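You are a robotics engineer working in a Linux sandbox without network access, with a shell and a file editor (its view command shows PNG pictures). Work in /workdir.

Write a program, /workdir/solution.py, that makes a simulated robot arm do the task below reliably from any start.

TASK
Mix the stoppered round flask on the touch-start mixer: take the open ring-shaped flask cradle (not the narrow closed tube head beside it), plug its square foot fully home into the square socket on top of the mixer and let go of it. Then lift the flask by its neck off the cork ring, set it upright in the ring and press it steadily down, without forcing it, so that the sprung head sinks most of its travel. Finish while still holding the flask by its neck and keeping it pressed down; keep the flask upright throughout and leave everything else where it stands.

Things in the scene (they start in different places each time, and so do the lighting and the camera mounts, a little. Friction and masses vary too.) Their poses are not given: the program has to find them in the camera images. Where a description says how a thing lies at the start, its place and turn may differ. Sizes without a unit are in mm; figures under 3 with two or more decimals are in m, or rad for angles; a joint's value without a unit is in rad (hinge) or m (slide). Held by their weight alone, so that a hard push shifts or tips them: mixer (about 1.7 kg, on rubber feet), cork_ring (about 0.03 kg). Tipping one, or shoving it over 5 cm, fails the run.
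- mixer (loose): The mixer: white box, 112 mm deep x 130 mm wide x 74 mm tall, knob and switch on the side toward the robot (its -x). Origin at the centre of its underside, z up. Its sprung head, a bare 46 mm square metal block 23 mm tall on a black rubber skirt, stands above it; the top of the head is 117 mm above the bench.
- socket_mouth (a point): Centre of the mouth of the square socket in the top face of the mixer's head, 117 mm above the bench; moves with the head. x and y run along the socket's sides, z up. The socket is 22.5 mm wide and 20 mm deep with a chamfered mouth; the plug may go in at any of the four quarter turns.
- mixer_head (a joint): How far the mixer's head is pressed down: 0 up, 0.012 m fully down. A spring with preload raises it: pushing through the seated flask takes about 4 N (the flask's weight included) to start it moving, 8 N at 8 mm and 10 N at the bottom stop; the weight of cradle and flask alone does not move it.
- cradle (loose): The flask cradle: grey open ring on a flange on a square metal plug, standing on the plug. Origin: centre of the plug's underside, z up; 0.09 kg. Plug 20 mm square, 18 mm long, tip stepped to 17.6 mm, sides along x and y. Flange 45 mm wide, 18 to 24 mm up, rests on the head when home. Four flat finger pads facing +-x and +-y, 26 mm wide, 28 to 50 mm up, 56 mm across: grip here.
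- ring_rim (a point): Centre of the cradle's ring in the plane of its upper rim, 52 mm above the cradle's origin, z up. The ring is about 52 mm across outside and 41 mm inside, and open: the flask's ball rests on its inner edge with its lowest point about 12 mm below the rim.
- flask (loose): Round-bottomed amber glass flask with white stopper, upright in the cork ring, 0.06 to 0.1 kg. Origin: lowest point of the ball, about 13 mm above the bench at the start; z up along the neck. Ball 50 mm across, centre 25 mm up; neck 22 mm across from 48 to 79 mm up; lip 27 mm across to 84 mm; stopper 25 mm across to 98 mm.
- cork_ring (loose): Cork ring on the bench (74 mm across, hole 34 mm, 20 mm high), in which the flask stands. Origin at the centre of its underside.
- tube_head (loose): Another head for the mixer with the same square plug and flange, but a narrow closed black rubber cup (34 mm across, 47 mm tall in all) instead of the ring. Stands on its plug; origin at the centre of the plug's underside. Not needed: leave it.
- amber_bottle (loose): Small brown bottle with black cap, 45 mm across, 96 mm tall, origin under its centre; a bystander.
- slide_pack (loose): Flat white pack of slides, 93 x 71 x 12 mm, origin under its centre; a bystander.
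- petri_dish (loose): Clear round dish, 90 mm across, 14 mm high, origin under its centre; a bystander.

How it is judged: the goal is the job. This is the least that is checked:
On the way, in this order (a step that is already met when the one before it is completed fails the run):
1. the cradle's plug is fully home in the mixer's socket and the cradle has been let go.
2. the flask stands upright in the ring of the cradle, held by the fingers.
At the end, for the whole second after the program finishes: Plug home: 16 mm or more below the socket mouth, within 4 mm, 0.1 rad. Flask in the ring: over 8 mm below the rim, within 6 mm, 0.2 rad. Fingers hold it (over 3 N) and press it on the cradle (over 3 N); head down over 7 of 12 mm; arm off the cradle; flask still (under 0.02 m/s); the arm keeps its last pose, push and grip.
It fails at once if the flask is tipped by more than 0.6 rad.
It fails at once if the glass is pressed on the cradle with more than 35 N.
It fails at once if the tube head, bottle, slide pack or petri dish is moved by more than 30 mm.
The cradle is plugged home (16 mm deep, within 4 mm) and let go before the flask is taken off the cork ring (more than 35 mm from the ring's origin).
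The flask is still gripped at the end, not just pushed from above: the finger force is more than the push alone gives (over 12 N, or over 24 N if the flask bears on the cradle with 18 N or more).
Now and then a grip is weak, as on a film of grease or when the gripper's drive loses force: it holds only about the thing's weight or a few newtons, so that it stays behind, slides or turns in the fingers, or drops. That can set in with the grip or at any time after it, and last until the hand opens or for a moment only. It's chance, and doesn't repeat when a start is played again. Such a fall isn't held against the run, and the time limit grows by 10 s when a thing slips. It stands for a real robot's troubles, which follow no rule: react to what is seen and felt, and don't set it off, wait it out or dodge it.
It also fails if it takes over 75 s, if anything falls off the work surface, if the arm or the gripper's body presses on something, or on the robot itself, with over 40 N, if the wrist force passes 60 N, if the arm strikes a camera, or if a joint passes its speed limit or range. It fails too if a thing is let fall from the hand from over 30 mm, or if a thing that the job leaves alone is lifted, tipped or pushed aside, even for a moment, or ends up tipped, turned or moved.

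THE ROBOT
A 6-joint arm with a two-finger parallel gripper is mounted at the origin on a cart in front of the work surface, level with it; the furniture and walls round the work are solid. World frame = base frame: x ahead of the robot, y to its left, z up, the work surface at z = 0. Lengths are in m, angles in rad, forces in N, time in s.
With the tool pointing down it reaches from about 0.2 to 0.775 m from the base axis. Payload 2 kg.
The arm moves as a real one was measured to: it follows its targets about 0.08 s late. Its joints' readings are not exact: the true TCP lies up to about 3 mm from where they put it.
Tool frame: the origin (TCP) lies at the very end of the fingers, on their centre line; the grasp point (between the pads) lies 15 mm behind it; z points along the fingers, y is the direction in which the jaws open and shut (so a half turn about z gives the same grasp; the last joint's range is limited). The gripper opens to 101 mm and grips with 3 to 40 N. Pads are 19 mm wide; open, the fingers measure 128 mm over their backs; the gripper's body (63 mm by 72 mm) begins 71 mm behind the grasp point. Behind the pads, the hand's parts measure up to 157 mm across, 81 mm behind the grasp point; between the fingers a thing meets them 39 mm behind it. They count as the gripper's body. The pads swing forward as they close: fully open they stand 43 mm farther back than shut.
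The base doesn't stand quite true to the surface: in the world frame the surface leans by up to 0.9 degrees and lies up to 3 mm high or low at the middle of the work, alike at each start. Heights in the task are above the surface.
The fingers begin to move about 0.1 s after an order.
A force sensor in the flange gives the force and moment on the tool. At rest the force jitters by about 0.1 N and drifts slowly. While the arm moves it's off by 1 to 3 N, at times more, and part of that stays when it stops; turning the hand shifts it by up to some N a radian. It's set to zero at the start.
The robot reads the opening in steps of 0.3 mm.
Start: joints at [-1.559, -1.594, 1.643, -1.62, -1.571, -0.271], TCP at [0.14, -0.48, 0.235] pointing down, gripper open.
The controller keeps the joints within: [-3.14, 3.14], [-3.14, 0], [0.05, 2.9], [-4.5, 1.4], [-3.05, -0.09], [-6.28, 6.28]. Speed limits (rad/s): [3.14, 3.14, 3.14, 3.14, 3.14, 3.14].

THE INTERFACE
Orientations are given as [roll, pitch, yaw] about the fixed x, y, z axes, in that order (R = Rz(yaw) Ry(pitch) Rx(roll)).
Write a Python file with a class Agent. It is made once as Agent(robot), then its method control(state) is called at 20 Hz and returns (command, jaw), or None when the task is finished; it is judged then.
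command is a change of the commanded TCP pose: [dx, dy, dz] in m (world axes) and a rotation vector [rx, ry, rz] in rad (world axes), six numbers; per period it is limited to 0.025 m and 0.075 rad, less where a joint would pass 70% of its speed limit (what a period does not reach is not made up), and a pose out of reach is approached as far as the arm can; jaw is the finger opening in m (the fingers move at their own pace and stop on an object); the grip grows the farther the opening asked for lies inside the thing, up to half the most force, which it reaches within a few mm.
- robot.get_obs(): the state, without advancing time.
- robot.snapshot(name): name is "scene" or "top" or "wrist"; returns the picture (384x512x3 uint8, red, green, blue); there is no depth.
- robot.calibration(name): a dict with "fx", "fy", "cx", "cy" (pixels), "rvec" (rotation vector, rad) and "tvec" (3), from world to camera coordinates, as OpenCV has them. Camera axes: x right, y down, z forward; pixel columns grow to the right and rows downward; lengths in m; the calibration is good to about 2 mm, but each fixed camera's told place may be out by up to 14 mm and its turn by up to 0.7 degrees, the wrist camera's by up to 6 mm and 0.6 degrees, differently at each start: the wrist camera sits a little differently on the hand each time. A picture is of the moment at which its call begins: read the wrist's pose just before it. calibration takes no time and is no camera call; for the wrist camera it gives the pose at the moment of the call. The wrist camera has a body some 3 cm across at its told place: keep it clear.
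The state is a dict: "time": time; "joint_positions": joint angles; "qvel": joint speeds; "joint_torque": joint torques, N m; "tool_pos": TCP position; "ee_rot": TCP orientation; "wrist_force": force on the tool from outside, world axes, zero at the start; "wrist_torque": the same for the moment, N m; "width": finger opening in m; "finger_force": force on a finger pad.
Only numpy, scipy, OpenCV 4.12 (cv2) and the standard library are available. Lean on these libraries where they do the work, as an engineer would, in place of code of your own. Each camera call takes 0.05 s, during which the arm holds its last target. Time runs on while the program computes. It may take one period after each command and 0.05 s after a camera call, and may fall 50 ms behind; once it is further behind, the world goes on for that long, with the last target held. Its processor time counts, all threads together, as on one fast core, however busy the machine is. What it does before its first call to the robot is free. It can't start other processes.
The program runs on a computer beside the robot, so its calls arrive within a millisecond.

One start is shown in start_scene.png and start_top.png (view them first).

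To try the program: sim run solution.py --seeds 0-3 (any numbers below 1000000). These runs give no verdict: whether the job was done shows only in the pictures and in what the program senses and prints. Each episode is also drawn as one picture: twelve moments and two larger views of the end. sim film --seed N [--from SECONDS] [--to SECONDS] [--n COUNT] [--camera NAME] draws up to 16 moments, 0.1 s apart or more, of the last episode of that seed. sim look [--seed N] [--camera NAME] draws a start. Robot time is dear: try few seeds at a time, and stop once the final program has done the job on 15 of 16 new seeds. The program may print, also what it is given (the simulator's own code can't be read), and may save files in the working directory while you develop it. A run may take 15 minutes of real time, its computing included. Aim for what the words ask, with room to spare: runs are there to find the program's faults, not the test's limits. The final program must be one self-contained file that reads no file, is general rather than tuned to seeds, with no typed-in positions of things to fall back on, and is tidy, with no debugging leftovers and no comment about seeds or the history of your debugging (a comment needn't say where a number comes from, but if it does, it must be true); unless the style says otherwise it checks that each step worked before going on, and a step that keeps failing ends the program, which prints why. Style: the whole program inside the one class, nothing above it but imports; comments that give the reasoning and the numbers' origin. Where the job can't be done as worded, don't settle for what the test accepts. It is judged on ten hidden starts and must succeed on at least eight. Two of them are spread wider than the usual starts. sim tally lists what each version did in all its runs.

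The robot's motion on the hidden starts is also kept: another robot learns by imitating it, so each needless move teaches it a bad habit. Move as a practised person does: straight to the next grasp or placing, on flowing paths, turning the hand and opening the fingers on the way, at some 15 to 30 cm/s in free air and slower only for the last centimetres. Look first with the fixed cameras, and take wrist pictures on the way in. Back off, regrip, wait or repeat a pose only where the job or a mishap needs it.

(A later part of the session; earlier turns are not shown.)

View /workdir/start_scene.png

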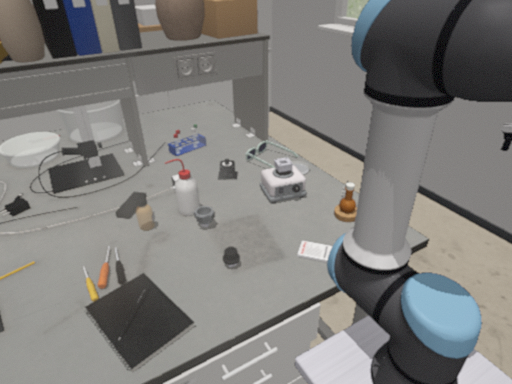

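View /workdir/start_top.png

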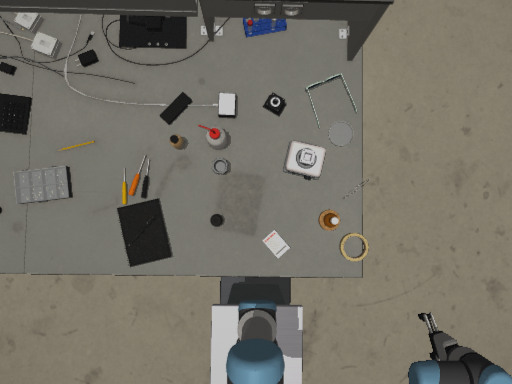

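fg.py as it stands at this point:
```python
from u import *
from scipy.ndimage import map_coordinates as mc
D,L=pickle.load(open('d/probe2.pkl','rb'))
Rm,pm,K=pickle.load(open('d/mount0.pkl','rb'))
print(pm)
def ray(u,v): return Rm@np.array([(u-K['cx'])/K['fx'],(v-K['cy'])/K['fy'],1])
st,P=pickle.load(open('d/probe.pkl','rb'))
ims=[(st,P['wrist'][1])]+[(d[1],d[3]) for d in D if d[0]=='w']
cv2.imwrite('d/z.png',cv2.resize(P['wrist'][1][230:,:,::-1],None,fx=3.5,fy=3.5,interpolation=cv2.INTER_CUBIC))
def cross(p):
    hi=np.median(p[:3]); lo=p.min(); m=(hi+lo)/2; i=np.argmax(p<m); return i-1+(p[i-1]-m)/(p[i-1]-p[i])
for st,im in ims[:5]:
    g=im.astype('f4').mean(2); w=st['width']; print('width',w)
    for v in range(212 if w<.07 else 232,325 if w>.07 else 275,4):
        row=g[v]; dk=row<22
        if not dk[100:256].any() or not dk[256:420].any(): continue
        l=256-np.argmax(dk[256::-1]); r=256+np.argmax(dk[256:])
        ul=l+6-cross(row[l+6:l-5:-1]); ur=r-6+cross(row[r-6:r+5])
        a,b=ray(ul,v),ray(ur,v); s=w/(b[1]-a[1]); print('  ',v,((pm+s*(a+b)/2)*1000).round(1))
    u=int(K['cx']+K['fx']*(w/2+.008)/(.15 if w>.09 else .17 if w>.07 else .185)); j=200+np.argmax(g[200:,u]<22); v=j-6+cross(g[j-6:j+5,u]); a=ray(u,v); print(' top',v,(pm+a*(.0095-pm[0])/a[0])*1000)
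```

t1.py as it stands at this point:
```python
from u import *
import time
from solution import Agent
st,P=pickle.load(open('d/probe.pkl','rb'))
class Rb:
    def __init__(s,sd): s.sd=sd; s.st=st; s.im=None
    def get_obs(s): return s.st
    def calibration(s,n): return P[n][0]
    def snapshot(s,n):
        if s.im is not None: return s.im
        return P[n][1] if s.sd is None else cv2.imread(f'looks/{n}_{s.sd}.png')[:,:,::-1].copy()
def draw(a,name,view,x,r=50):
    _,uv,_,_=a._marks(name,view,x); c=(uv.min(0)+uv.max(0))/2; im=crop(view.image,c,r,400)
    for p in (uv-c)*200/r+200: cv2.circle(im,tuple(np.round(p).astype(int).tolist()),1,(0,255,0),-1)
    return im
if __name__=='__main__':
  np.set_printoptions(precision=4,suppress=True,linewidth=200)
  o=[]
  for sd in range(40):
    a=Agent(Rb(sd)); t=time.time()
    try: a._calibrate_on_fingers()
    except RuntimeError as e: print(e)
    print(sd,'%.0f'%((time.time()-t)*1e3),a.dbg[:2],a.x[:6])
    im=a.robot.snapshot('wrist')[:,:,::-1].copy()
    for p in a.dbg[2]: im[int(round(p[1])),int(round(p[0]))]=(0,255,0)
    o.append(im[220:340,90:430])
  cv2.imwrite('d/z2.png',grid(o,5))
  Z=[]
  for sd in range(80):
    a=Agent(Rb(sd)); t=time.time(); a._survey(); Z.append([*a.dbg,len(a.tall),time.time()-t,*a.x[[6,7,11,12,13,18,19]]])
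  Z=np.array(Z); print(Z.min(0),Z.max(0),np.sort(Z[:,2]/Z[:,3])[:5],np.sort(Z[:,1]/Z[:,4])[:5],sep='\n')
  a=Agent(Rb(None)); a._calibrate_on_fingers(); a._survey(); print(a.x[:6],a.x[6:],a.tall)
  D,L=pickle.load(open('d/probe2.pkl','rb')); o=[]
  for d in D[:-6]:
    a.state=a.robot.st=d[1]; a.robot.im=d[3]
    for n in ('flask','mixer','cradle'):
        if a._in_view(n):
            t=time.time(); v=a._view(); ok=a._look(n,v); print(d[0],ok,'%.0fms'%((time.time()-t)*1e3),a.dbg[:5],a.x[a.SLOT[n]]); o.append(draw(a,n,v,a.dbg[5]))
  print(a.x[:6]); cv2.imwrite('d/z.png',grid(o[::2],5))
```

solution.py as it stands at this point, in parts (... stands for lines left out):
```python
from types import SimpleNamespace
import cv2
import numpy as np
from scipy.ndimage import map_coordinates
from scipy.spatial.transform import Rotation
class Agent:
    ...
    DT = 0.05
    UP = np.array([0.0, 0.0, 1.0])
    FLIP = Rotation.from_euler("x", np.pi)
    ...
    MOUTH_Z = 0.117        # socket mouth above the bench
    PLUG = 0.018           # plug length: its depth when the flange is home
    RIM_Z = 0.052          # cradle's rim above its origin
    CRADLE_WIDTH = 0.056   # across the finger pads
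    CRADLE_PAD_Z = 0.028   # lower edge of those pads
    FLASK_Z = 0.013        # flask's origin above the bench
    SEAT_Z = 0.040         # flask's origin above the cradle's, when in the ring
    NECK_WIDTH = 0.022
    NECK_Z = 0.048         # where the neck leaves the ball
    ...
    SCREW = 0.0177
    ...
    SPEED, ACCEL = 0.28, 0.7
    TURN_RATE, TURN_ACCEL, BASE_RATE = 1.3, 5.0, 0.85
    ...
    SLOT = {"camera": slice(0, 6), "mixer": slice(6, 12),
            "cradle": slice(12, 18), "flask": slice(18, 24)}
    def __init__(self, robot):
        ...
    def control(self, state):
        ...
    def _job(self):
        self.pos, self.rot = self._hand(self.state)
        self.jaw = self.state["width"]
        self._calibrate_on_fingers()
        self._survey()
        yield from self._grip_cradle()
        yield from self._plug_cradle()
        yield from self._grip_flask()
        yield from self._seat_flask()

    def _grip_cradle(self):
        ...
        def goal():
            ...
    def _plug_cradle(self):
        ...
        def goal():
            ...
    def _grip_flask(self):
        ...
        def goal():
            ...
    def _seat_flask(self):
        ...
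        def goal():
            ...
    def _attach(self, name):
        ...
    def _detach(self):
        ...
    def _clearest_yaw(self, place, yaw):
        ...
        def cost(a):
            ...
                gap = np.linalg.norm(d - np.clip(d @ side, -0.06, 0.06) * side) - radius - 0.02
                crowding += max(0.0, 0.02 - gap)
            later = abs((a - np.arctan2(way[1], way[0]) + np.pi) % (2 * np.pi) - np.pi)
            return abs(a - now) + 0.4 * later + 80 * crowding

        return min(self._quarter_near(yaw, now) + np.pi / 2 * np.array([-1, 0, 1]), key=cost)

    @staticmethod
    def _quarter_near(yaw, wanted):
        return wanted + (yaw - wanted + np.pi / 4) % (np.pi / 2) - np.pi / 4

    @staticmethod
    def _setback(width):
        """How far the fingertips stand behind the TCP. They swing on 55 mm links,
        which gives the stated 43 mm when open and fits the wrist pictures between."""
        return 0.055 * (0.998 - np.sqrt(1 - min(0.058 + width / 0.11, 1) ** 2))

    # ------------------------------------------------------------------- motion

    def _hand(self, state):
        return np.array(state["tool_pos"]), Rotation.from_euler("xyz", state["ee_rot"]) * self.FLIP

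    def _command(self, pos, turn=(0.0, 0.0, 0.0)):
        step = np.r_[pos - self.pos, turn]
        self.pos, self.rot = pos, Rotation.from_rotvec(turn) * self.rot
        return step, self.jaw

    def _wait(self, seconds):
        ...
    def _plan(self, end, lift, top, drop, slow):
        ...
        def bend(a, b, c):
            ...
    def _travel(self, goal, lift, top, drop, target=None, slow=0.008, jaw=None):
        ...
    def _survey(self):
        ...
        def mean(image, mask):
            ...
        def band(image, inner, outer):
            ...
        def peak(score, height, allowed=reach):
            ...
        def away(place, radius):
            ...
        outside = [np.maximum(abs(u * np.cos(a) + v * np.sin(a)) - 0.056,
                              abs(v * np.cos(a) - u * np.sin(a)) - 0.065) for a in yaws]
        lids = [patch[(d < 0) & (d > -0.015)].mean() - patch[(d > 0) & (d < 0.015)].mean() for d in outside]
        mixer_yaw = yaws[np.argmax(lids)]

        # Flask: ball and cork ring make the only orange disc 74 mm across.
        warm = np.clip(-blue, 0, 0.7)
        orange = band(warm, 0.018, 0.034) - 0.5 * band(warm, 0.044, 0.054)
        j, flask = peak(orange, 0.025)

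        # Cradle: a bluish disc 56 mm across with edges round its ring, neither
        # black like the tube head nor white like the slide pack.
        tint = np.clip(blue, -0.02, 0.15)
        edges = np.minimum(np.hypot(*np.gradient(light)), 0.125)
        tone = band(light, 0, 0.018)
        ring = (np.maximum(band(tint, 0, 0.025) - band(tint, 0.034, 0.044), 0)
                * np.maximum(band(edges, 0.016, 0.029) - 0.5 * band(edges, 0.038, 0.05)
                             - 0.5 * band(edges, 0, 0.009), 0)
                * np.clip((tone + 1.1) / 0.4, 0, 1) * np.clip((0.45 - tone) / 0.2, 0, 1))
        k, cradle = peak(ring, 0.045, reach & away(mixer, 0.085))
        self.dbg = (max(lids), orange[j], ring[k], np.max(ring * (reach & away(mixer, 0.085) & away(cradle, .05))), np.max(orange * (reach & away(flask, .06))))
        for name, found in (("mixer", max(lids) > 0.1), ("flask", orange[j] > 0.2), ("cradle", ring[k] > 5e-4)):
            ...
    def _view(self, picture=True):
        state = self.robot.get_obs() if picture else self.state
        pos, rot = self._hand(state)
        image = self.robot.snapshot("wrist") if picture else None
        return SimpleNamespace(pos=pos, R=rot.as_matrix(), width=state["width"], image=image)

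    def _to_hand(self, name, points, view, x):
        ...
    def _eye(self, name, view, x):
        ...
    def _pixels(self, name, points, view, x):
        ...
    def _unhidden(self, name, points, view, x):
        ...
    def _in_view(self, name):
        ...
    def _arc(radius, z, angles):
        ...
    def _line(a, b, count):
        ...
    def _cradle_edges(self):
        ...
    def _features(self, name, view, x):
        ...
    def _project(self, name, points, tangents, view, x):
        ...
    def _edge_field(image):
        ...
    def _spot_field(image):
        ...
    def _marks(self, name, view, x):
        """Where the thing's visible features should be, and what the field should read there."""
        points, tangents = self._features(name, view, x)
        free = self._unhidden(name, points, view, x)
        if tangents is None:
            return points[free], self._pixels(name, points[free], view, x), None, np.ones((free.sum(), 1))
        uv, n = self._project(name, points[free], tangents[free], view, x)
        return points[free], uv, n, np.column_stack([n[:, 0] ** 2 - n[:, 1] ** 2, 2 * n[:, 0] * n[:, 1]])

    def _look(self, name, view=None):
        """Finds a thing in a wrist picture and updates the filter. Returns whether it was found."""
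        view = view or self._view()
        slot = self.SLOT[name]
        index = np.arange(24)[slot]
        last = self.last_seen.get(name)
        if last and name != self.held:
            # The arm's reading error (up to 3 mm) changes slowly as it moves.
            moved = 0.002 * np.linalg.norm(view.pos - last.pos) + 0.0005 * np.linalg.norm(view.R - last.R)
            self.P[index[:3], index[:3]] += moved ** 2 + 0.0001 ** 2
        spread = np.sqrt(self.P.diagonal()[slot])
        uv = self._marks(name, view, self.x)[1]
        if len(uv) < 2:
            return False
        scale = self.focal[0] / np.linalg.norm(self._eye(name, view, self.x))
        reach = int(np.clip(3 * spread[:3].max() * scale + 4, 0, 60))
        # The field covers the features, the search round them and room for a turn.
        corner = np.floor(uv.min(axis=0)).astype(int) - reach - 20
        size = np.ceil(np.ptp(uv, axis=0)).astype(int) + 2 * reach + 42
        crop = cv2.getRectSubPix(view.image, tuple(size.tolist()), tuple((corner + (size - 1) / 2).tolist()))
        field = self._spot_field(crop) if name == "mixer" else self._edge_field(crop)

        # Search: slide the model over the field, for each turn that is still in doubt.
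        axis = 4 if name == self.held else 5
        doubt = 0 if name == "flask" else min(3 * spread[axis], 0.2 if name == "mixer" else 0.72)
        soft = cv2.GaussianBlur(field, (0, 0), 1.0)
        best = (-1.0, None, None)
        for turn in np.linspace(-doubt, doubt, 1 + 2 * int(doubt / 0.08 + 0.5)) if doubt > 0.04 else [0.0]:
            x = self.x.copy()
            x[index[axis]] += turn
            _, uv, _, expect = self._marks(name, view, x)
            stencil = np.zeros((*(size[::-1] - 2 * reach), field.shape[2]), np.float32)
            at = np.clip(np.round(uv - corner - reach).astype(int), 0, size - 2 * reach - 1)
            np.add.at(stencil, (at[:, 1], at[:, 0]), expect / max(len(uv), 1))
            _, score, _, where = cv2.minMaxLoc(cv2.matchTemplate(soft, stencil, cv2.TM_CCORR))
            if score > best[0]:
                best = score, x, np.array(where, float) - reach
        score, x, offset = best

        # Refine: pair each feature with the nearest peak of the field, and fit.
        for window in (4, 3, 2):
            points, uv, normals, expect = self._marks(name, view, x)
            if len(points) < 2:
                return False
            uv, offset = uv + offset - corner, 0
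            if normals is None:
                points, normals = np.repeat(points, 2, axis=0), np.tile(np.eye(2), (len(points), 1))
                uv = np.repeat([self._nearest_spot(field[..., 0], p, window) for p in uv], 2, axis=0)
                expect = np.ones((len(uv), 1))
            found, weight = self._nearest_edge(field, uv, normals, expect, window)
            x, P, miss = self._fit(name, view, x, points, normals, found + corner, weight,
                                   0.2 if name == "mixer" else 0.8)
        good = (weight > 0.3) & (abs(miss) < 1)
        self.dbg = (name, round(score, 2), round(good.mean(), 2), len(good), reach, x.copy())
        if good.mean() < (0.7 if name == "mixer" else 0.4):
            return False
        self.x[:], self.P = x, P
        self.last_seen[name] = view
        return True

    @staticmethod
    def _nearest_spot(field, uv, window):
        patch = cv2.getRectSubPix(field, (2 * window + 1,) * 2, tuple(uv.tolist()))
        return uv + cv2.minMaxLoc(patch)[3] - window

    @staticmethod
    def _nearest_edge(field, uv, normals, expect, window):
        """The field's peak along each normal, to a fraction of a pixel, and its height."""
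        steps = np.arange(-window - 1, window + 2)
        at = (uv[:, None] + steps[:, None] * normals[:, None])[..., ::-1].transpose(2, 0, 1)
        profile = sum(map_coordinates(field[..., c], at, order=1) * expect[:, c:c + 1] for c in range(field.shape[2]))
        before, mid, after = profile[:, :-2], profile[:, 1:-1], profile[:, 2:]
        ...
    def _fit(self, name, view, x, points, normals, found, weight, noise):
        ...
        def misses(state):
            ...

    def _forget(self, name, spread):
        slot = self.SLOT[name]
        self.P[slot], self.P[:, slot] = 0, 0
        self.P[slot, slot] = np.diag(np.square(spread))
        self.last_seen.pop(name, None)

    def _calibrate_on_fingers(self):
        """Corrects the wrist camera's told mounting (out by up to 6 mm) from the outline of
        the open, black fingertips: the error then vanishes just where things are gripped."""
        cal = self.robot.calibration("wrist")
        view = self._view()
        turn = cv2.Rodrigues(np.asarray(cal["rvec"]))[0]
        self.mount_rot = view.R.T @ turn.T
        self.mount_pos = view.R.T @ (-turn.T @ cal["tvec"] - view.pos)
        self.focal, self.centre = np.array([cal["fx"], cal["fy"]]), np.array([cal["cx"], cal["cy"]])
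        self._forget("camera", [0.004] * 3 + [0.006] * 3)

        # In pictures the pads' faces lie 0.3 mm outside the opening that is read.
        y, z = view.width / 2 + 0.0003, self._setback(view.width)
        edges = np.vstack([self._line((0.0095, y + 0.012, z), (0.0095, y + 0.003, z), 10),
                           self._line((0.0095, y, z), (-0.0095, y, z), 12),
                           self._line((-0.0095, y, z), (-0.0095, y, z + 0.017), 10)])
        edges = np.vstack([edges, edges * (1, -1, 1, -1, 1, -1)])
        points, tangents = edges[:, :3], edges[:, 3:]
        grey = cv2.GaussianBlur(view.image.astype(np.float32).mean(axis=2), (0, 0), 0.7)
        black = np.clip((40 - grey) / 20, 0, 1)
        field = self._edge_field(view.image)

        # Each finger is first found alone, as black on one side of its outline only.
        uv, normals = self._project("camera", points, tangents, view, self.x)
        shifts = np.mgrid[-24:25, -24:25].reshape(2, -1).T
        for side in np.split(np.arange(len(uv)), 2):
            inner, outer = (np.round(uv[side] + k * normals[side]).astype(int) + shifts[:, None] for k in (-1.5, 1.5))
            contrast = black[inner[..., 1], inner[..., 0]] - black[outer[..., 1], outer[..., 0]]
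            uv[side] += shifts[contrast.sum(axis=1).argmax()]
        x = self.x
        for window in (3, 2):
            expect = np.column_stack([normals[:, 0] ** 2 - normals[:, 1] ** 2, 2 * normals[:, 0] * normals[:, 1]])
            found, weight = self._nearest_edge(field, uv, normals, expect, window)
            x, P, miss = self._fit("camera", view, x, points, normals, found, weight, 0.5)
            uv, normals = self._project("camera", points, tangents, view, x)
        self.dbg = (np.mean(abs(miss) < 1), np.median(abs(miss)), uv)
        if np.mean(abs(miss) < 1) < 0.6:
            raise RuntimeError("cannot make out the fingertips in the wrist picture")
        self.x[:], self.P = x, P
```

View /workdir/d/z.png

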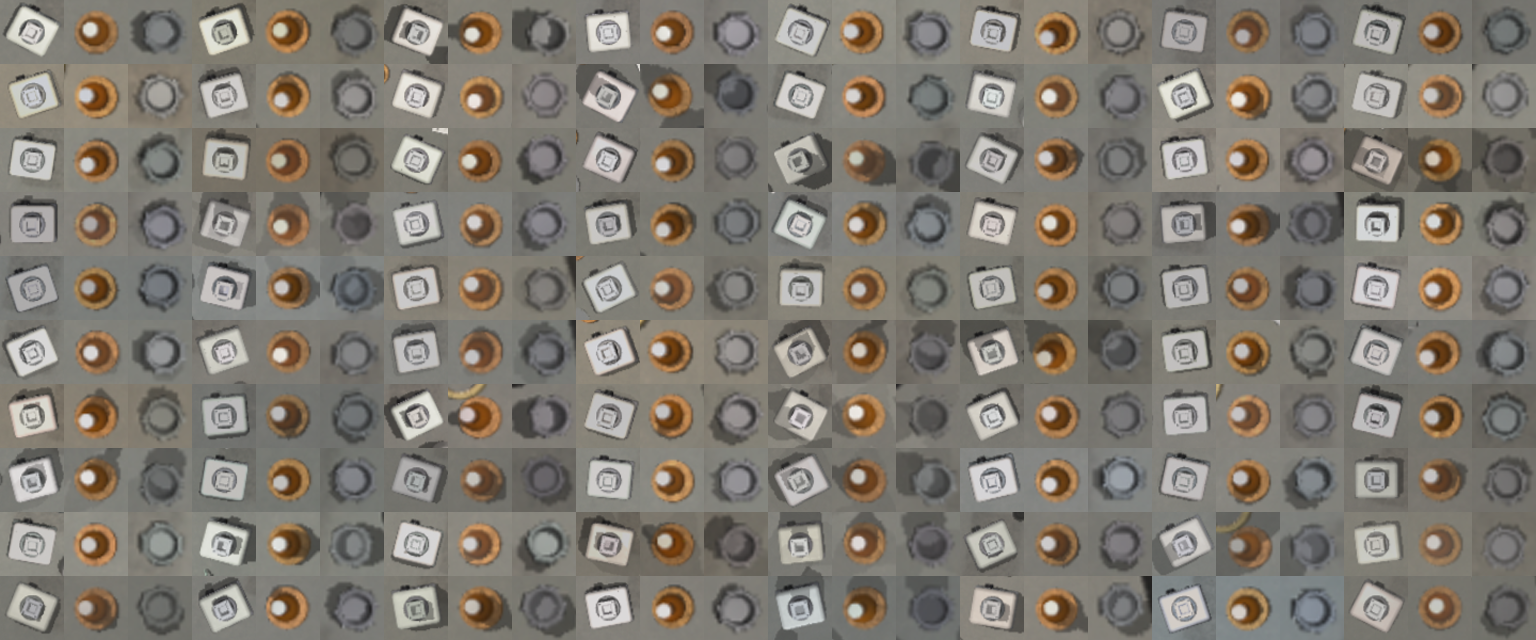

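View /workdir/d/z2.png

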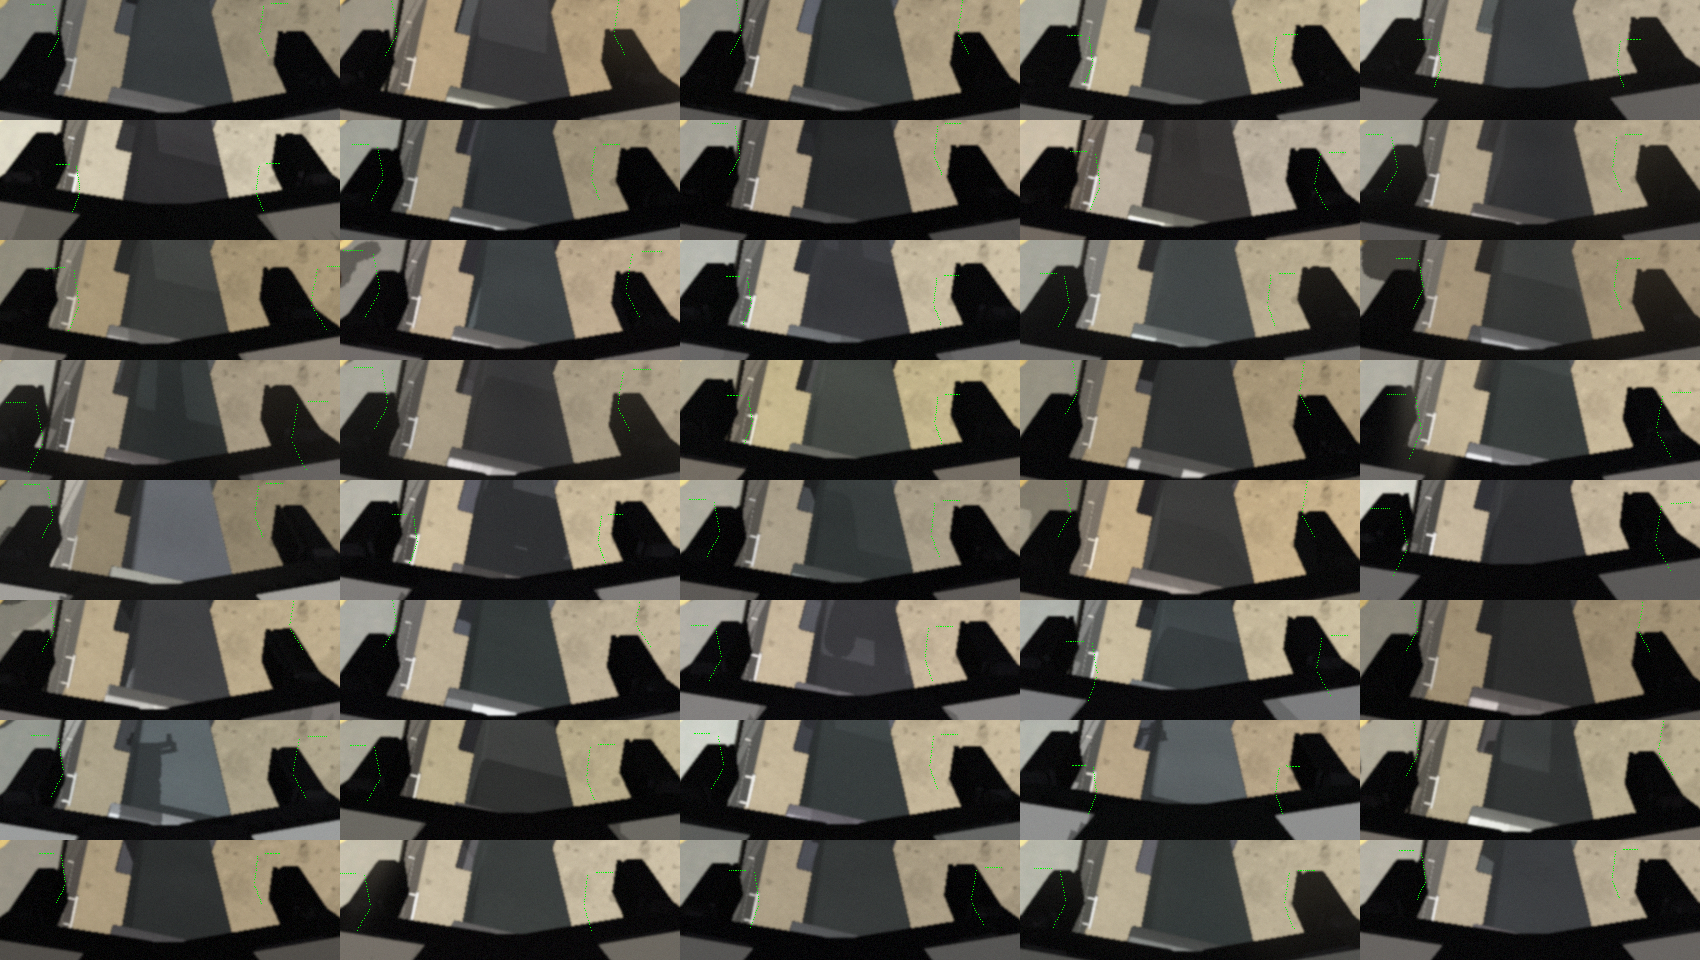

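```bash
cd /workdir; cat >> fg.py <<'E'
print('outer')
for st,im in [ims[0],ims[2],ims[3]]:
    g=im.astype('f4').mean(2); w=st['width']; v0=253 if w>.09 else 220 if w>.05 else 216
    for v in range(v0,v0+48,5):
        row=g[v]; dk=row<22; r=256+np.argmax(dk[256:]); r+=np.argmin(dk[r:]); u=r+6-cross(row[r+6:r-5:-1]); a=ray(u,v); p=(pm+a*(.0095-pm[0])/a[0])*1000
        print(w,v,round(p[1]-w*500,1),round(p[2]+2.6,1))
E
python3 fg.py | sed -n '/outer/,$p'
```

```text
outer
0.10082 253 1.3 -44.9
0.10082 258 12.9 -49.0
0.10082 263 12.9 -52.8
0.10082 268 12.9 -56.4
0.10082 273 13.1 -59.8
0.10082 278 12.9 -63.1
0.10082 283 13.0 -66.3
0.10082 288 12.9 -69.3
0.10082 293 13.0 -72.2
0.10082 298 13.9 -74.9
0.055948000000000005 220 1.4 -12.6
0.055948000000000005 225 13.6 -18.3
0.055948000000000005 230 13.1 -23.7
0.055948000000000005 235 13.0 -28.7
0.055948000000000005 240 13.8 -33.5
0.055948000000000005 245 13.0 -38.1
0.055948000000000005 250 14.2 -42.4
0.055948000000000005 255 16.4 -46.5
0.055948000000000005 260 18.2 -50.4
0.055948000000000005 265 16.6 -54.1
0.040044 216 5.0 -7.8
0.040044 221 13.1 -13.8
0.040044 226 13.0 -19.4
0.040044 231 13.1 -24.7
0.040044 236 13.2 -29.7
0.040044 241 13.2 -34.4
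0.040044 246 14.4 -38.9
0.040044 251 16.9 -43.2
0.040044 256 18.9 -47.3
0.040044 261 15.1 -51.1
```

```bash
cd /workdir; cat > ed.py <<'E'
s=open('solution.py').read()
i=s.index('    def _calibrate_on_fingers')
s=s[:i]+'''    def _read_wrist_calibration(self):
        cal = self.robot.calibration("wrist")
        view = self._view(picture=False)
        turn = cv2.Rodrigues(np.asarray(cal["rvec"]))[0]
        self.mount_rot = view.R.T @ turn.T
        self.mount_pos = view.R.T @ (-turn.T @ cal["tvec"] - view.pos)
        self.focal, self.centre = np.array([cal["fx"], cal["fy"]]), np.array([cal["cx"], cal["cy"]])
        self._forget("camera", [0.004] * 3 + [0.006] * 3)    # told to within 6 mm and 0.6 degrees

    def _look_at_fingers(self, view):
        """Corrects the wrist camera's mounting from the outline of the black fingertips,
        so that its error vanishes just where things are gripped."""
        # Measured in wrist pictures: the pads' faces show 0.3 mm outside the
        # opening that is read, and the fingers' backs 13 mm.
        pad, back, z = view.width / 2 + 0.0003, view.width / 2 + 0.013, self._setback(view.width)
        edges = np.vstack([self._line((0.0095, back, z + 0.026), (0.0095, back, z + 0.003), 10),
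                           self._line((0.0095, back - 0.001, z), (0.0095, pad + 0.003, z), 10),
                           self._line((0.0095, pad, z), (-0.0095, pad, z), 10),
                           self._line((-0.0095, pad, z), (-0.0095, pad, z + 0.017), 10)])
        edges = np.vstack([edges, edges * (1, -1, 1, -1, 1, -1)])
        points, tangents = edges[:, :3], edges[:, 3:]
        uv, normals = self._project("camera", points, tangents, view, self.x)
        reach = 4 if "camera" in self.last_seen else 24
        crop, corner = self._crop(view.image, uv, reach + 6)
        light = np.log(cv2.GaussianBlur(crop.astype(np.float32).mean(axis=2), (0, 0), 0.8) + 20)
        field = self._edge_field(crop)

        # Each finger is first found alone, as the place that is darkest inside its outline.
        shifts = np.mgrid[-reach:reach + 1, -reach:reach + 1].reshape(2, -1).T
        for side in np.split(np.arange(len(uv)), 2):
            inner, outer = (np.round(uv[side] - corner + k * normals[side]).astype(int) + shifts[:, None]
                            for k in (2, -2))
            contrast = light[outer[..., 1], outer[..., 0]] - light[inner[..., 1], inner[..., 0]]
            uv[side] += shifts[contrast.sum(axis=1).argmax()]
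        x = self.x
        for window in (3, 2):
            found, weight = self._nearest_peak(field, uv - corner, normals, self._doubled(normals), window)
            x, P, miss = self._fit("camera", view, x, points, normals, found + corner, weight, 0.8)
            uv, normals = self._project("camera", points, tangents, view, x)
        self.dbg = (np.mean((abs(miss) < 1) & (weight > 0.3)), np.median(abs(miss)), uv)
        if np.mean((abs(miss) < 1) & (weight > 0.3)) > 0.7:
            self.x[:], self.P = x, P
            self.last_seen["camera"] = view
'''
s=s.replace("_nearest_edge","_nearest_peak")
s=s.replace("np.column_stack([n[:, 0] ** 2 - n[:, 1] ** 2, 2 * n[:, 0] * n[:, 1]])","self._doubled(n)")
s=s.replace('''    @staticmethod
    def _edge_field''','''    @staticmethod
    def _doubled(normals):
        return np.column_stack([normals[:, 0] ** 2 - normals[:, 1] ** 2, 2 * normals[:, 0] * normals[:, 1]])

    @staticmethod
    def _crop(image, uv, margin):
        corner = np.floor(uv.min(axis=0)).astype(int) - margin
        size = np.ceil(np.ptp(uv, axis=0)).astype(int) + 2 * margin + 2
        return cv2.getRectSubPix(image, tuple(size.tolist()), tuple((corner + (size - 1) / 2).tolist())), corner

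    @staticmethod
    def _edge_field''')
i=s.index("        corner = np.floor(uv.min(axis=0)).astype(int) - reach - 20"); j=s.index('        field = self._spot_field(crop)')
s=s[:i]+"        crop, corner = self._crop(view.image, uv, reach + 20)\n        size = np.array(crop.shape[1::-1])\n"+s[j:]
s=s.replace("        self._calibrate_on_fingers()\n","        self._read_wrist_calibration()\n        self._look_at_fingers(self._view())\n")
s=s.replace('''        view = view or self._view()
''','''        view = view or self._view()
        if not self.held and view.still:
            self._look_at_fingers(view)
''')
s=s.replace('width=state["width"], image=image)','width=state["width"], image=image,\n                               still=abs(state["width"] - self.jaw) < 0.0004)')
s=s.replace('''        def peak(''','''        def around(image, radius):
            """The level round a disc; the second highest of six spots, as a neighbour may cover one."""
            spots = cv2.blur(image, (5, 5))
            angles = np.arange(6) * np.pi / 3
            first = second = np.full_like(image, -np.inf)
            for step in np.round(radius / cell * np.column_stack([np.cos(angles), np.sin(angles)])).astype(int):
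                spot = np.roll(spots, step, axis=(0, 1))
                first, second = np.maximum(first, spot), np.maximum(second, np.minimum(first, spot))
            return second

        def peak(''')
s=s.replace("band(warm, 0.018, 0.034) - 0.5 * band(warm, 0.044, 0.054)","band(warm, 0.018, 0.034) - around(warm, 0.052)")
s=s.replace("- band(tint, 0.034, 0.044), 0)","- around(tint, 0.042), 0)")
open('solution.py','w').write(s)
t=open('t1.py').read()
t=t.replace("try: a._calibrate_on_fingers()","try: cal(a)").replace("a._calibrate_on_fingers()","cal(a)").replace("def draw","def cal(a):\n    a.state=a.robot.st; a.jaw=.1008; a._read_wrist_calibration(); a._look_at_fingers(a._view())\ndef draw").replace("a.dbg[:2]","np.array(a.dbg[:2])")
open('t1.py','w').write(t)
E
python3 ed.py; python3 t1.py
```

View /workdir/d/z.png

```text
0 66 [0.95   0.4819] [ 0.0036  0.0014 -0.0031 -0.0019  0.0012 -0.0028]
1 49 [0.85   0.2294] [ 0.0029 -0.004  -0.0018 -0.0029  0.0005 -0.0008]
2 51 [0.85   0.4384] [ 0.005   0.0005 -0.0007  0.0041  0.0012  0.0048]
3 50 [0.95   0.4978] [ 0.     -0.0001 -0.0035 -0.0002  0.0022  0.0005]
4 51 [0.95  0.374] [ 0.0004 -0.0002  0.0039 -0.0019  0.0032 -0.0027]
5 50 [0.8625 0.6675] [-0.0028  0.0012  0.0019  0.0037  0.0043  0.0054]
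6 51 [0.8625 0.5012] [ 0.0002  0.0013 -0.0052 -0.0012  0.0018 -0.0033]
7 49 [0.8875 0.4244] [ 0.0008 -0.0017 -0.0023 -0.0017  0.0016 -0.0014]
8 51 [0.7    0.3309] [0. 0. 0. 0. 0. 0.]
9 50 [0.9625 0.3535] [ 0.0005  0.002  -0.0022  0.0023  0.0024  0.0015]
10 48 [0.825  0.4896] [ 0.0044 -0.0037  0.0014 -0.0034  0.002  -0.0011]
11 49 [0.875  0.4455] [0.0054 0.0014 0.0004 0.0036 0.0012 0.0035]
12 49 [0.9    0.4581] [-0.0017 -0.0008 -0.0044  0.0005  0.0026  0.0013]
13 48 [0.9875 0.3671] [ 0.0005  0.0026 -0.0033  0.0041  0.0019  0.0039]
14 48 [0.9625 0.3518] [ 0.003   0.0009 -0.0021 -0.0003  0.0019 -0.0012]
15 48 [0.875  0.3289] [-0.0007 -0.0056 -0.0041 -0.0005  0.0014  0.0012]
16 47 [0.9375 0.2597] [ 0.0032 -0.0013 -0.004   0.0021  0.0003  0.003 ]
17 48 [0.7125 0.4989] [-0.0031 -0.0009 -0.0042  0.0041  0.0024  0.0078]
18 49 [0.9625 0.4878] [ 0.0034  0.0006 -0.0055  0.0044  0.0009  0.0058]
19 49 [0.8    0.4245] [ 0.0022 -0.0029 -0.0007  0.0031  0.0018  0.0079]
20 50 [0.95   0.4324] [ 0.     -0.0003 -0.0032  0.0006  0.0014 -0.0009]
21 49 [0.8   0.429] [-0.0013  0.0001 -0.0022  0.0007  0.0025  0.0014]
22 49 [0.8875 0.4522] [ 0.003   0.0005  0.0008 -0.0017  0.0019 -0.0032]
23 49 [0.8625 0.4043] [ 0.0011  0.0004 -0.006   0.0027  0.0011  0.0042]
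24 50 [0.7375 0.441 ] [-0.0031 -0.0046  0.0019 -0.0025  0.0043 -0.0021]
25 50 [0.875  0.5268] [ 0.0032 -0.0037 -0.0018 -0.0032  0.0012 -0.0014]
26 50 [0.925  0.4676] [ 0.005  -0.0014 -0.003   0.0033  0.0007  0.007 ]
27 50 [0.7875 0.4863] [0.0006 0.0032 0.0009 0.0018 0.0027 0.0008]
28 48 [0.6625 0.3248] [0. 0. 0. 0. 0. 0.]
29 48 [0.95   0.4473] [ 0.0034  0.0002 -0.0042 -0.0023  0.0008 -0.0034]
30 50 [0.8375 0.441 ] [ 0.0042 -0.0003  0.0012 -0.0016  0.002  -0.0023]
31 50 [0.75   0.4129] [-0.0024  0.0039 -0.0012  0.0063  0.0029  0.007 ]
32 51 [0.85   0.4736] [-0.0001 -0.0009 -0.0034  0.0042  0.0018  0.0075]
33 50 [0.825  0.5598] [-0.0042 -0.0002  0.0006  0.0045  0.0043  0.0076]
34 49 [0.7375 0.4107] [ 0.004  -0.0024 -0.0018  0.      0.0005  0.001 ]
35 49 [0.9    0.5258] [ 0.0048  0.0007  0.0025 -0.0033  0.0019 -0.0054]
36 49 [0.825  0.4501] [ 0.0003  0.0018  0.0018 -0.0006  0.003  -0.0019]
37 50 [0.925  0.4601] [ 0.003  -0.0015  0.0026  0.0022  0.0023  0.0048]
38 50 [0.9875 0.2954] [ 0.0032  0.0007 -0.0027  0.0031  0.0013  0.0035]
39 50 [0.9125 0.5349] [-0.0014  0.0022 -0.0008  0.0004  0.0033 -0.0002]
[ 0.1713  0.3535  0.0017  0.0003  0.3305  1.      0.1259  0.492  -0.1678 -0.576   0.398   0.0854  0.3597 -0.2833]
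[ 0.332   0.6297  0.0105  0.0025  0.389   5.      0.2275  0.7354  0.1113  1.1519  0.674   0.3524  0.6336 -0.0617]
[1.6154 2.1735 2.1749 2.1962 2.2003]
[1.0412 1.0815 1.0844 1.2713 1.2986]
[ 0.0035  0.0014 -0.0032 -0.0019  0.0016 -0.0028] [ 0.6285 -0.0193  0.117   0.      0.     -0.5236  0.5224  0.2826  0.      0.      0.      0.      0.4243 -0.1264  0.013   0.      0.      0.    ] [(array([ 0.6285, -0.0193]), 0.075), (array([0.456, 0.199]), 0.025), (array([0.552, 0.451]), 0.025), (array([0.594, 0.412]), 0.025), (array([0.507, 0.355]), 0.025)]
fl_mv True 44ms ('flask', 0.6, np.float64(0.93), 70, 42) [ 0.4185 -0.1254  0.0081 -0.003  -0.0058  0.0065]
fl_mv True 32ms ('flask', 0.65, np.float64(0.93), 70, 8) [ 0.418  -0.126   0.0085 -0.0031 -0.0047 -0.0689]
fl True 28ms ('flask', 0.66, np.float64(0.89), 70, 7) [ 0.4178 -0.126   0.0081 -0.0034 -0.0048 -0.1168]
fl2_mv True 32ms ('flask', 0.66, np.float64(0.87), 70, 7) [ 0.4174 -0.1263  0.0077 -0.0061 -0.0042 -0.0827]
fl2 True 38ms ('flask', 0.62, np.float64(0.84), 70, 7) [ 0.4175 -0.1275  0.0074 -0.0118 -0.0046  0.2042]
mx_mv True 40ms ('flask', 0.6, np.float64(0.86), 70, 6) [ 0.4176 -0.1277  0.0074 -0.0127 -0.0045  0.3308]
mx_mv True 29ms ('flask', 0.47, np.float64(0.77), 70, 6) [ 0.4176 -0.1278  0.0076 -0.0118 -0.0042  0.3344]
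mx_mv True 32ms ('flask', 0.39, np.float64(0.7), 70, 5) [ 0.4174 -0.1277  0.0081 -0.0104 -0.0041  0.3654]
mx_mv True 37ms ('mixer', 0.37, np.float64(1.0), 6, 27) [ 0.6187 -0.0196  0.1159 -0.0034 -0.0014 -0.484 ]
mx_mv True 29ms ('flask', 0.63, np.float64(0.64), 66, 5) [ 0.4172 -0.1273  0.0086 -0.0091 -0.0045  0.3961]
mx_mv True 22ms ('mixer', 0.52, np.float64(1.0), 8, 8) [ 0.6188 -0.0192  0.116  -0.0003 -0.0043 -0.486 ]
mx True 28ms ('flask', 0.64, np.float64(0.82), 55, 5) [ 0.4171 -0.1272  0.0088 -0.0079 -0.0052  0.3404]
mx True 22ms ('mixer', 0.54, np.float64(1.0), 8, 6) [ 0.6188 -0.0191  0.1163  0.0005 -0.0051 -0.4865]
mx2_mv True 22ms ('mixer', 0.59, np.float64(1.0), 8, 6) [ 0.6187 -0.0194  0.1165 -0.0003 -0.0086 -0.4858]
mx2 True 22ms ('mixer', 0.64, np.float64(1.0), 8, 6) [ 0.6186 -0.0196  0.1168 -0.0018 -0.0097 -0.4858]
mx3_mv True 22ms ('mixer', 0.65, np.float64(1.0), 8, 5) [ 0.6186 -0.0198  0.117  -0.0023 -0.0128 -0.4861]
mx3_mv True 22ms ('mixer', 0.65, np.float64(1.0), 8, 5) [ 0.6187 -0.0197  0.1171 -0.0016 -0.0125 -0.4862]
mx3_mv True 23ms ('mixer', 0.64, np.float64(1.0), 8, 5) [ 0.6189 -0.0196  0.1172 -0.0027 -0.0134 -0.4867]
mx3_mv True 24ms ('mixer', 0.64, np.float64(1.0), 8, 6) [ 0.619  -0.0195  0.1173 -0.0034 -0.0146 -0.4868]
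mx3_mv True 21ms ('mixer', 0.65, np.float64(1.0), 8, 6) [ 0.619  -0.0194  0.1173 -0.0039 -0.0137 -0.4867]
mx3_mv True 22ms ('mixer', 0.63, np.float64(1.0), 8, 5) [ 0.619  -0.0192  0.1173 -0.0041 -0.0132 -0.4868]
mx3 True 22ms ('mixer', 0.62, np.float64(1.0), 8, 5) [ 0.619  -0.0192  0.1173 -0.0052 -0.0141 -0.4871]
cr_mv True 28ms ('mixer', 0.61, np.float64(1.0), 8, 5) [ 0.619  -0.0192  0.1173 -0.0063 -0.0149 -0.4875]
cr_mv True 28ms ('mixer', 0.65, np.float64(1.0), 8, 5) [ 0.6187 -0.0191  0.1174 -0.0062 -0.0143 -0.4875]
cr_mv True 28ms ('mixer', 0.68, np.float64(1.0), 8, 6) [ 0.6184 -0.0191  0.1172 -0.0057 -0.0141 -0.4875]
cr_mv True 110ms ('cradle', 0.47, np.float64(0.73), 125, 18) [ 0.5129  0.2846 -0.0067 -0.0013 -0.0007 -0.7499]
cr_mv True 38ms ('cradle', 0.48, np.float64(0.73), 126, 7) [ 0.513   0.2847 -0.0072 -0.0013 -0.0003 -0.7493]
cr True 27ms ('cradle', 0.47, np.float64(0.77), 126, 6) [ 0.5131  0.2846 -0.0072 -0.0015 -0.0011 -0.7504]
cr2_mv True 28ms ('cradle', 0.48, np.float64(0.77), 126, 6) [ 0.513   0.2846 -0.0075 -0.0016 -0.0013 -0.7508]
cr2_mv True 30ms ('cradle', 0.51, np.float64(0.8), 126, 6) [ 0.5128  0.2844 -0.0078 -0.0017 -0.0009 -0.7508]
cr2 True 33ms ('cradle', 0.5, np.float64(0.73), 126, 6) [ 0.5127  0.2844 -0.0079 -0.0008 -0.     -0.7508]
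cr3_mv True 30ms ('cradle', 0.5, np.float64(0.74), 126, 5) [ 0.5127  0.2844 -0.008   0.0003  0.0012 -0.751 ]
cr3_mv True 31ms ('cradle', 0.51, np.float64(0.76), 125, 5) [ 0.5124  0.2843 -0.0079 -0.0022  0.0019 -0.7507]
cr3_mv True 29ms ('cradle', 0.53, np.float64(0.74), 113, 5) [ 0.5122  0.2842 -0.0079 -0.0019  0.0022 -0.7507]
cr3_mv True 28ms ('cradle', 0.57, np.float64(0.88), 112, 5) [ 0.5122  0.2841 -0.0078 -0.0019  0.0033 -0.7506]
cr3_mv True 30ms ('cradle', 0.53, np.float64(0.73), 124, 5) [ 0.5123  0.2842 -0.0077 -0.0011  0.0051 -0.7508]
cr3_mv True 35ms ('cradle', 0.48, np.float64(0.77), 126, 5) [ 0.5121  0.2842 -0.0078 -0.0017  0.006  -0.7508]
cr3 True 31ms ('cradle', 0.45, np.float64(0.69), 126, 5) [ 0.512   0.2841 -0.0078 -0.0019  0.0064 -0.7507]
w_mv True 28ms ('cradle', 0.55, np.float64(0.66), 124, 5) [ 0.5122  0.2843 -0.008  -0.0026  0.006  -0.7507]
w True 24ms ('cradle', 0.55, np.float64(0.68), 124, 5) [ 0.5122  0.2845 -0.0081 -0.0033  0.006  -0.7508]
w_mv True 27ms ('cradle', 0.55, np.float64(0.69), 124, 5) [ 0.5121  0.2846 -0.0083 -0.0038  0.0062 -0.7507]
w True 25ms ('cradle', 0.55, np.float64(0.67), 124, 5) [ 0.5121  0.2847 -0.0084 -0.0042  0.0064 -0.7507]
w_mv True 25ms ('cradle', 0.55, np.float64(0.7), 124, 4) [ 0.512   0.2848 -0.0085 -0.0046  0.0065 -0.7505]
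[ 0.0038  0.0019 -0.0032 -0.0056  0.0033 -0.0023]
```

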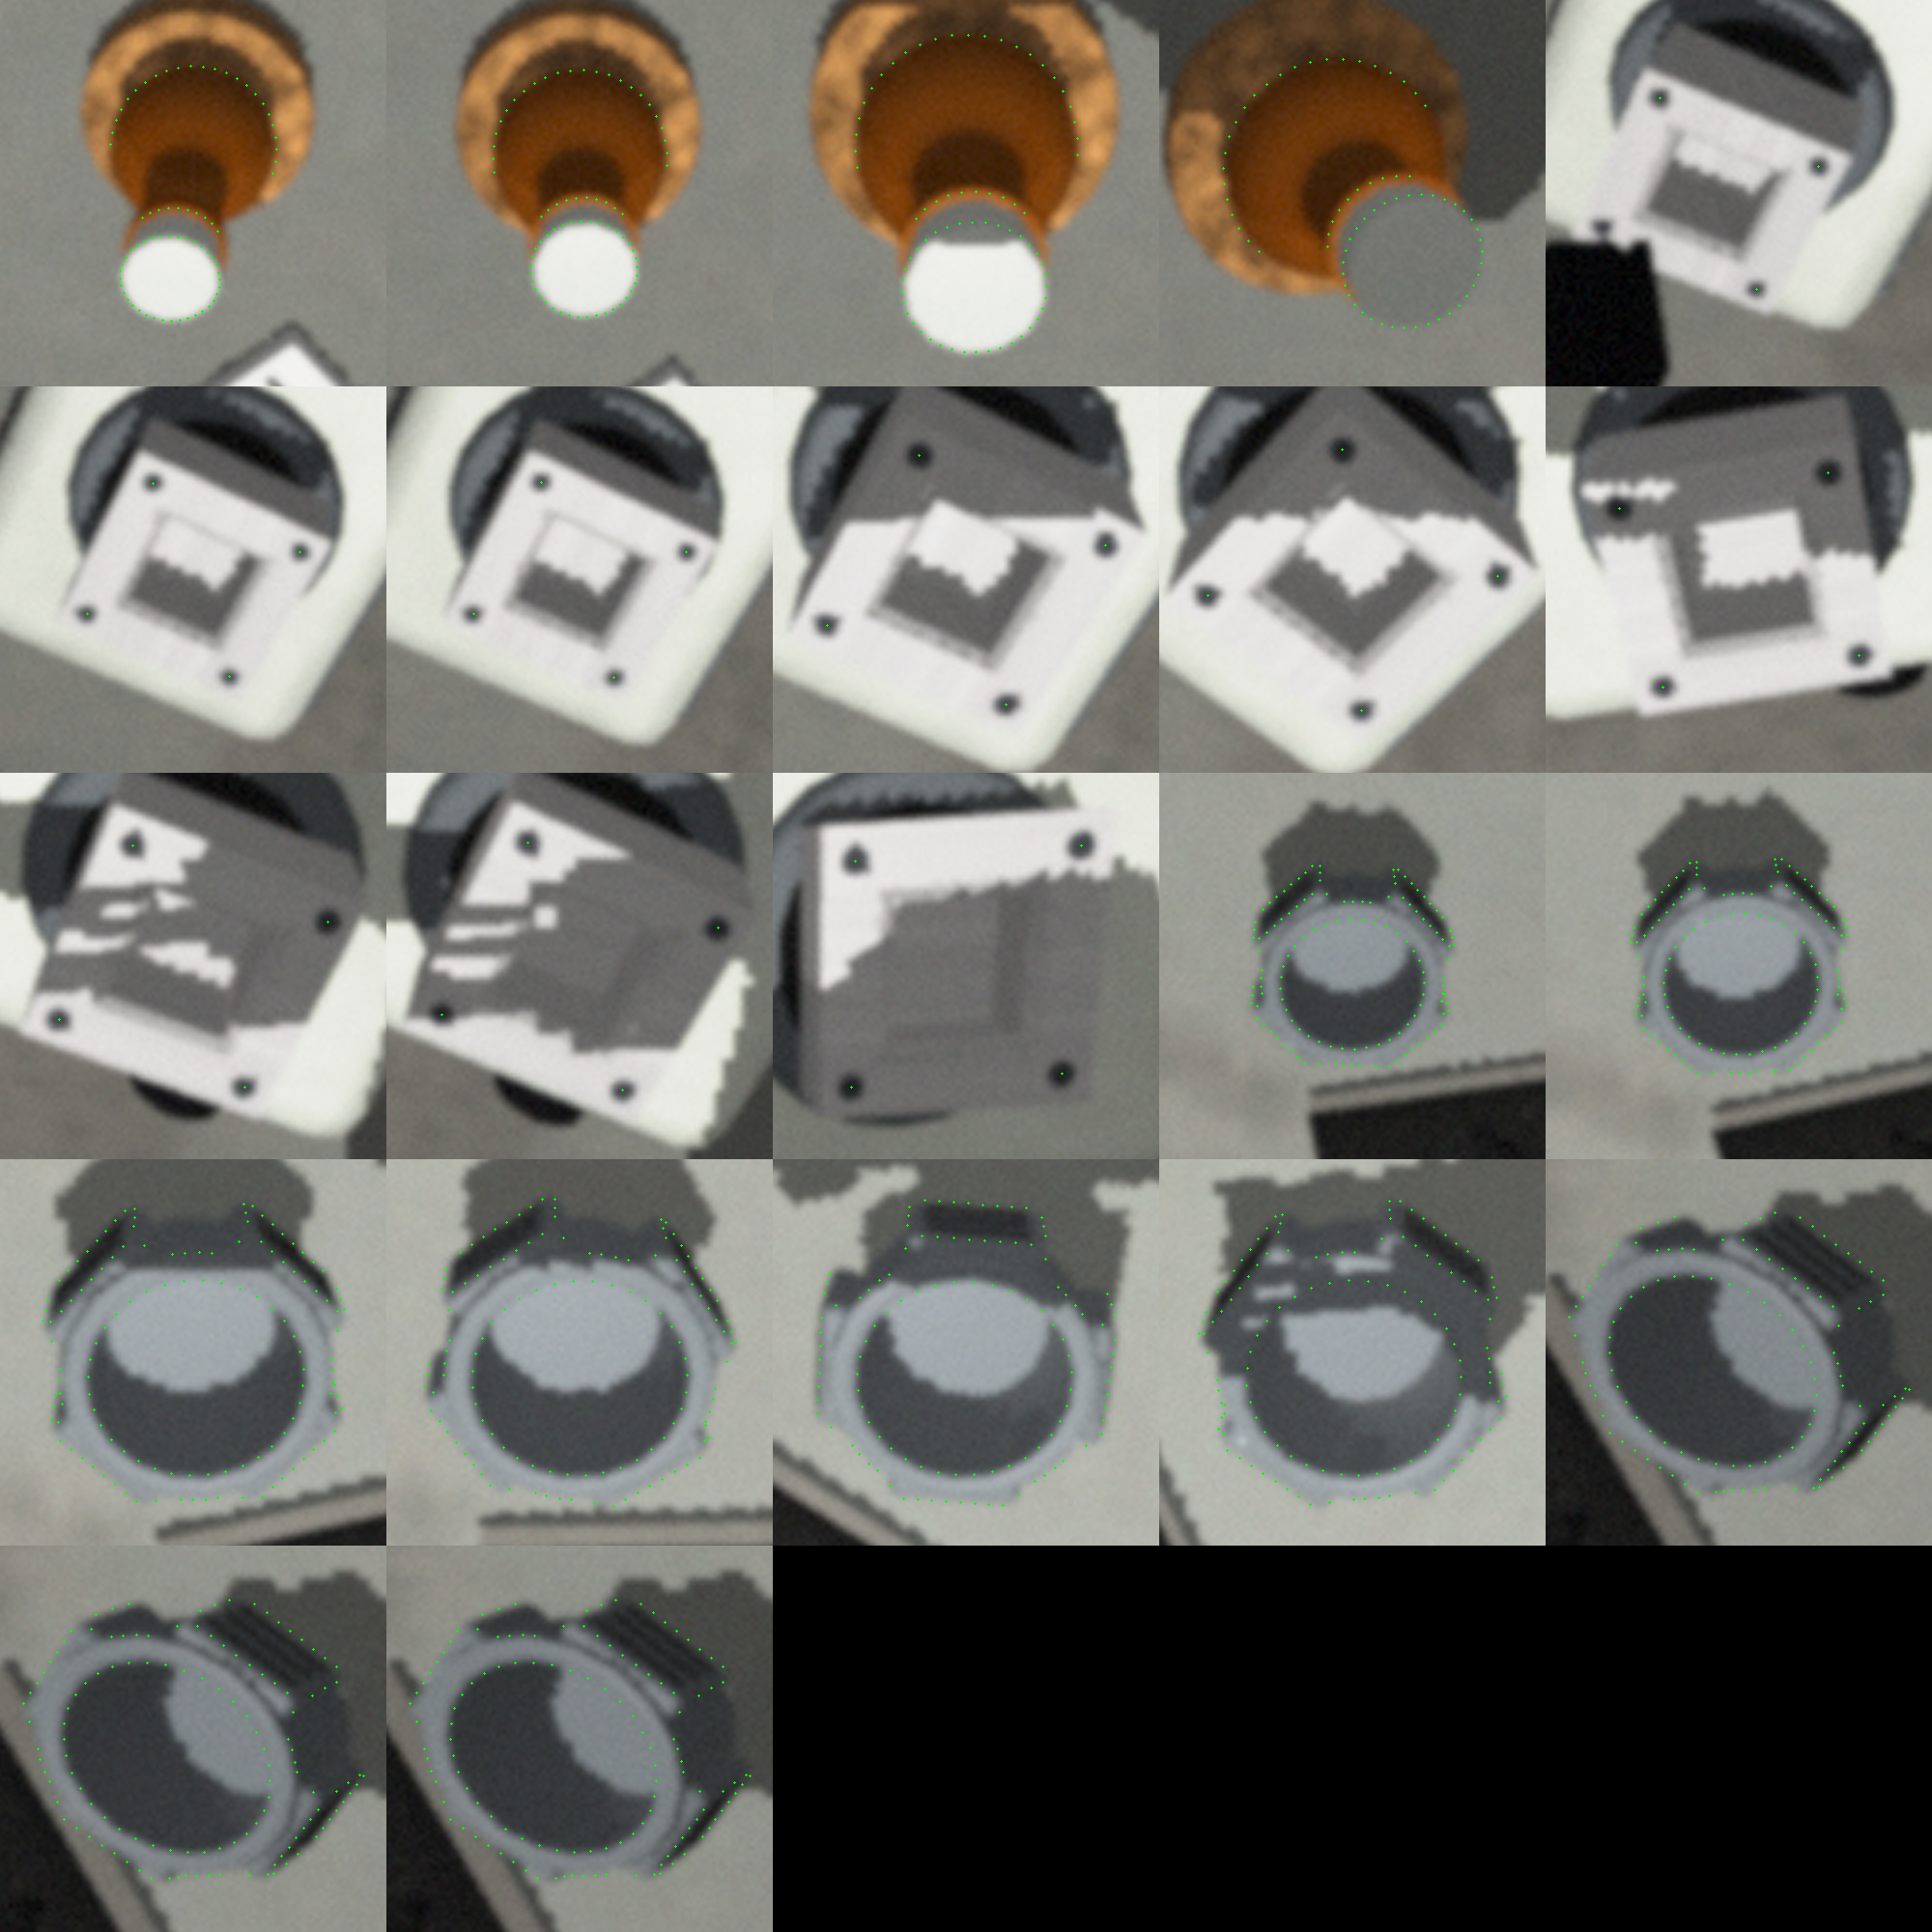

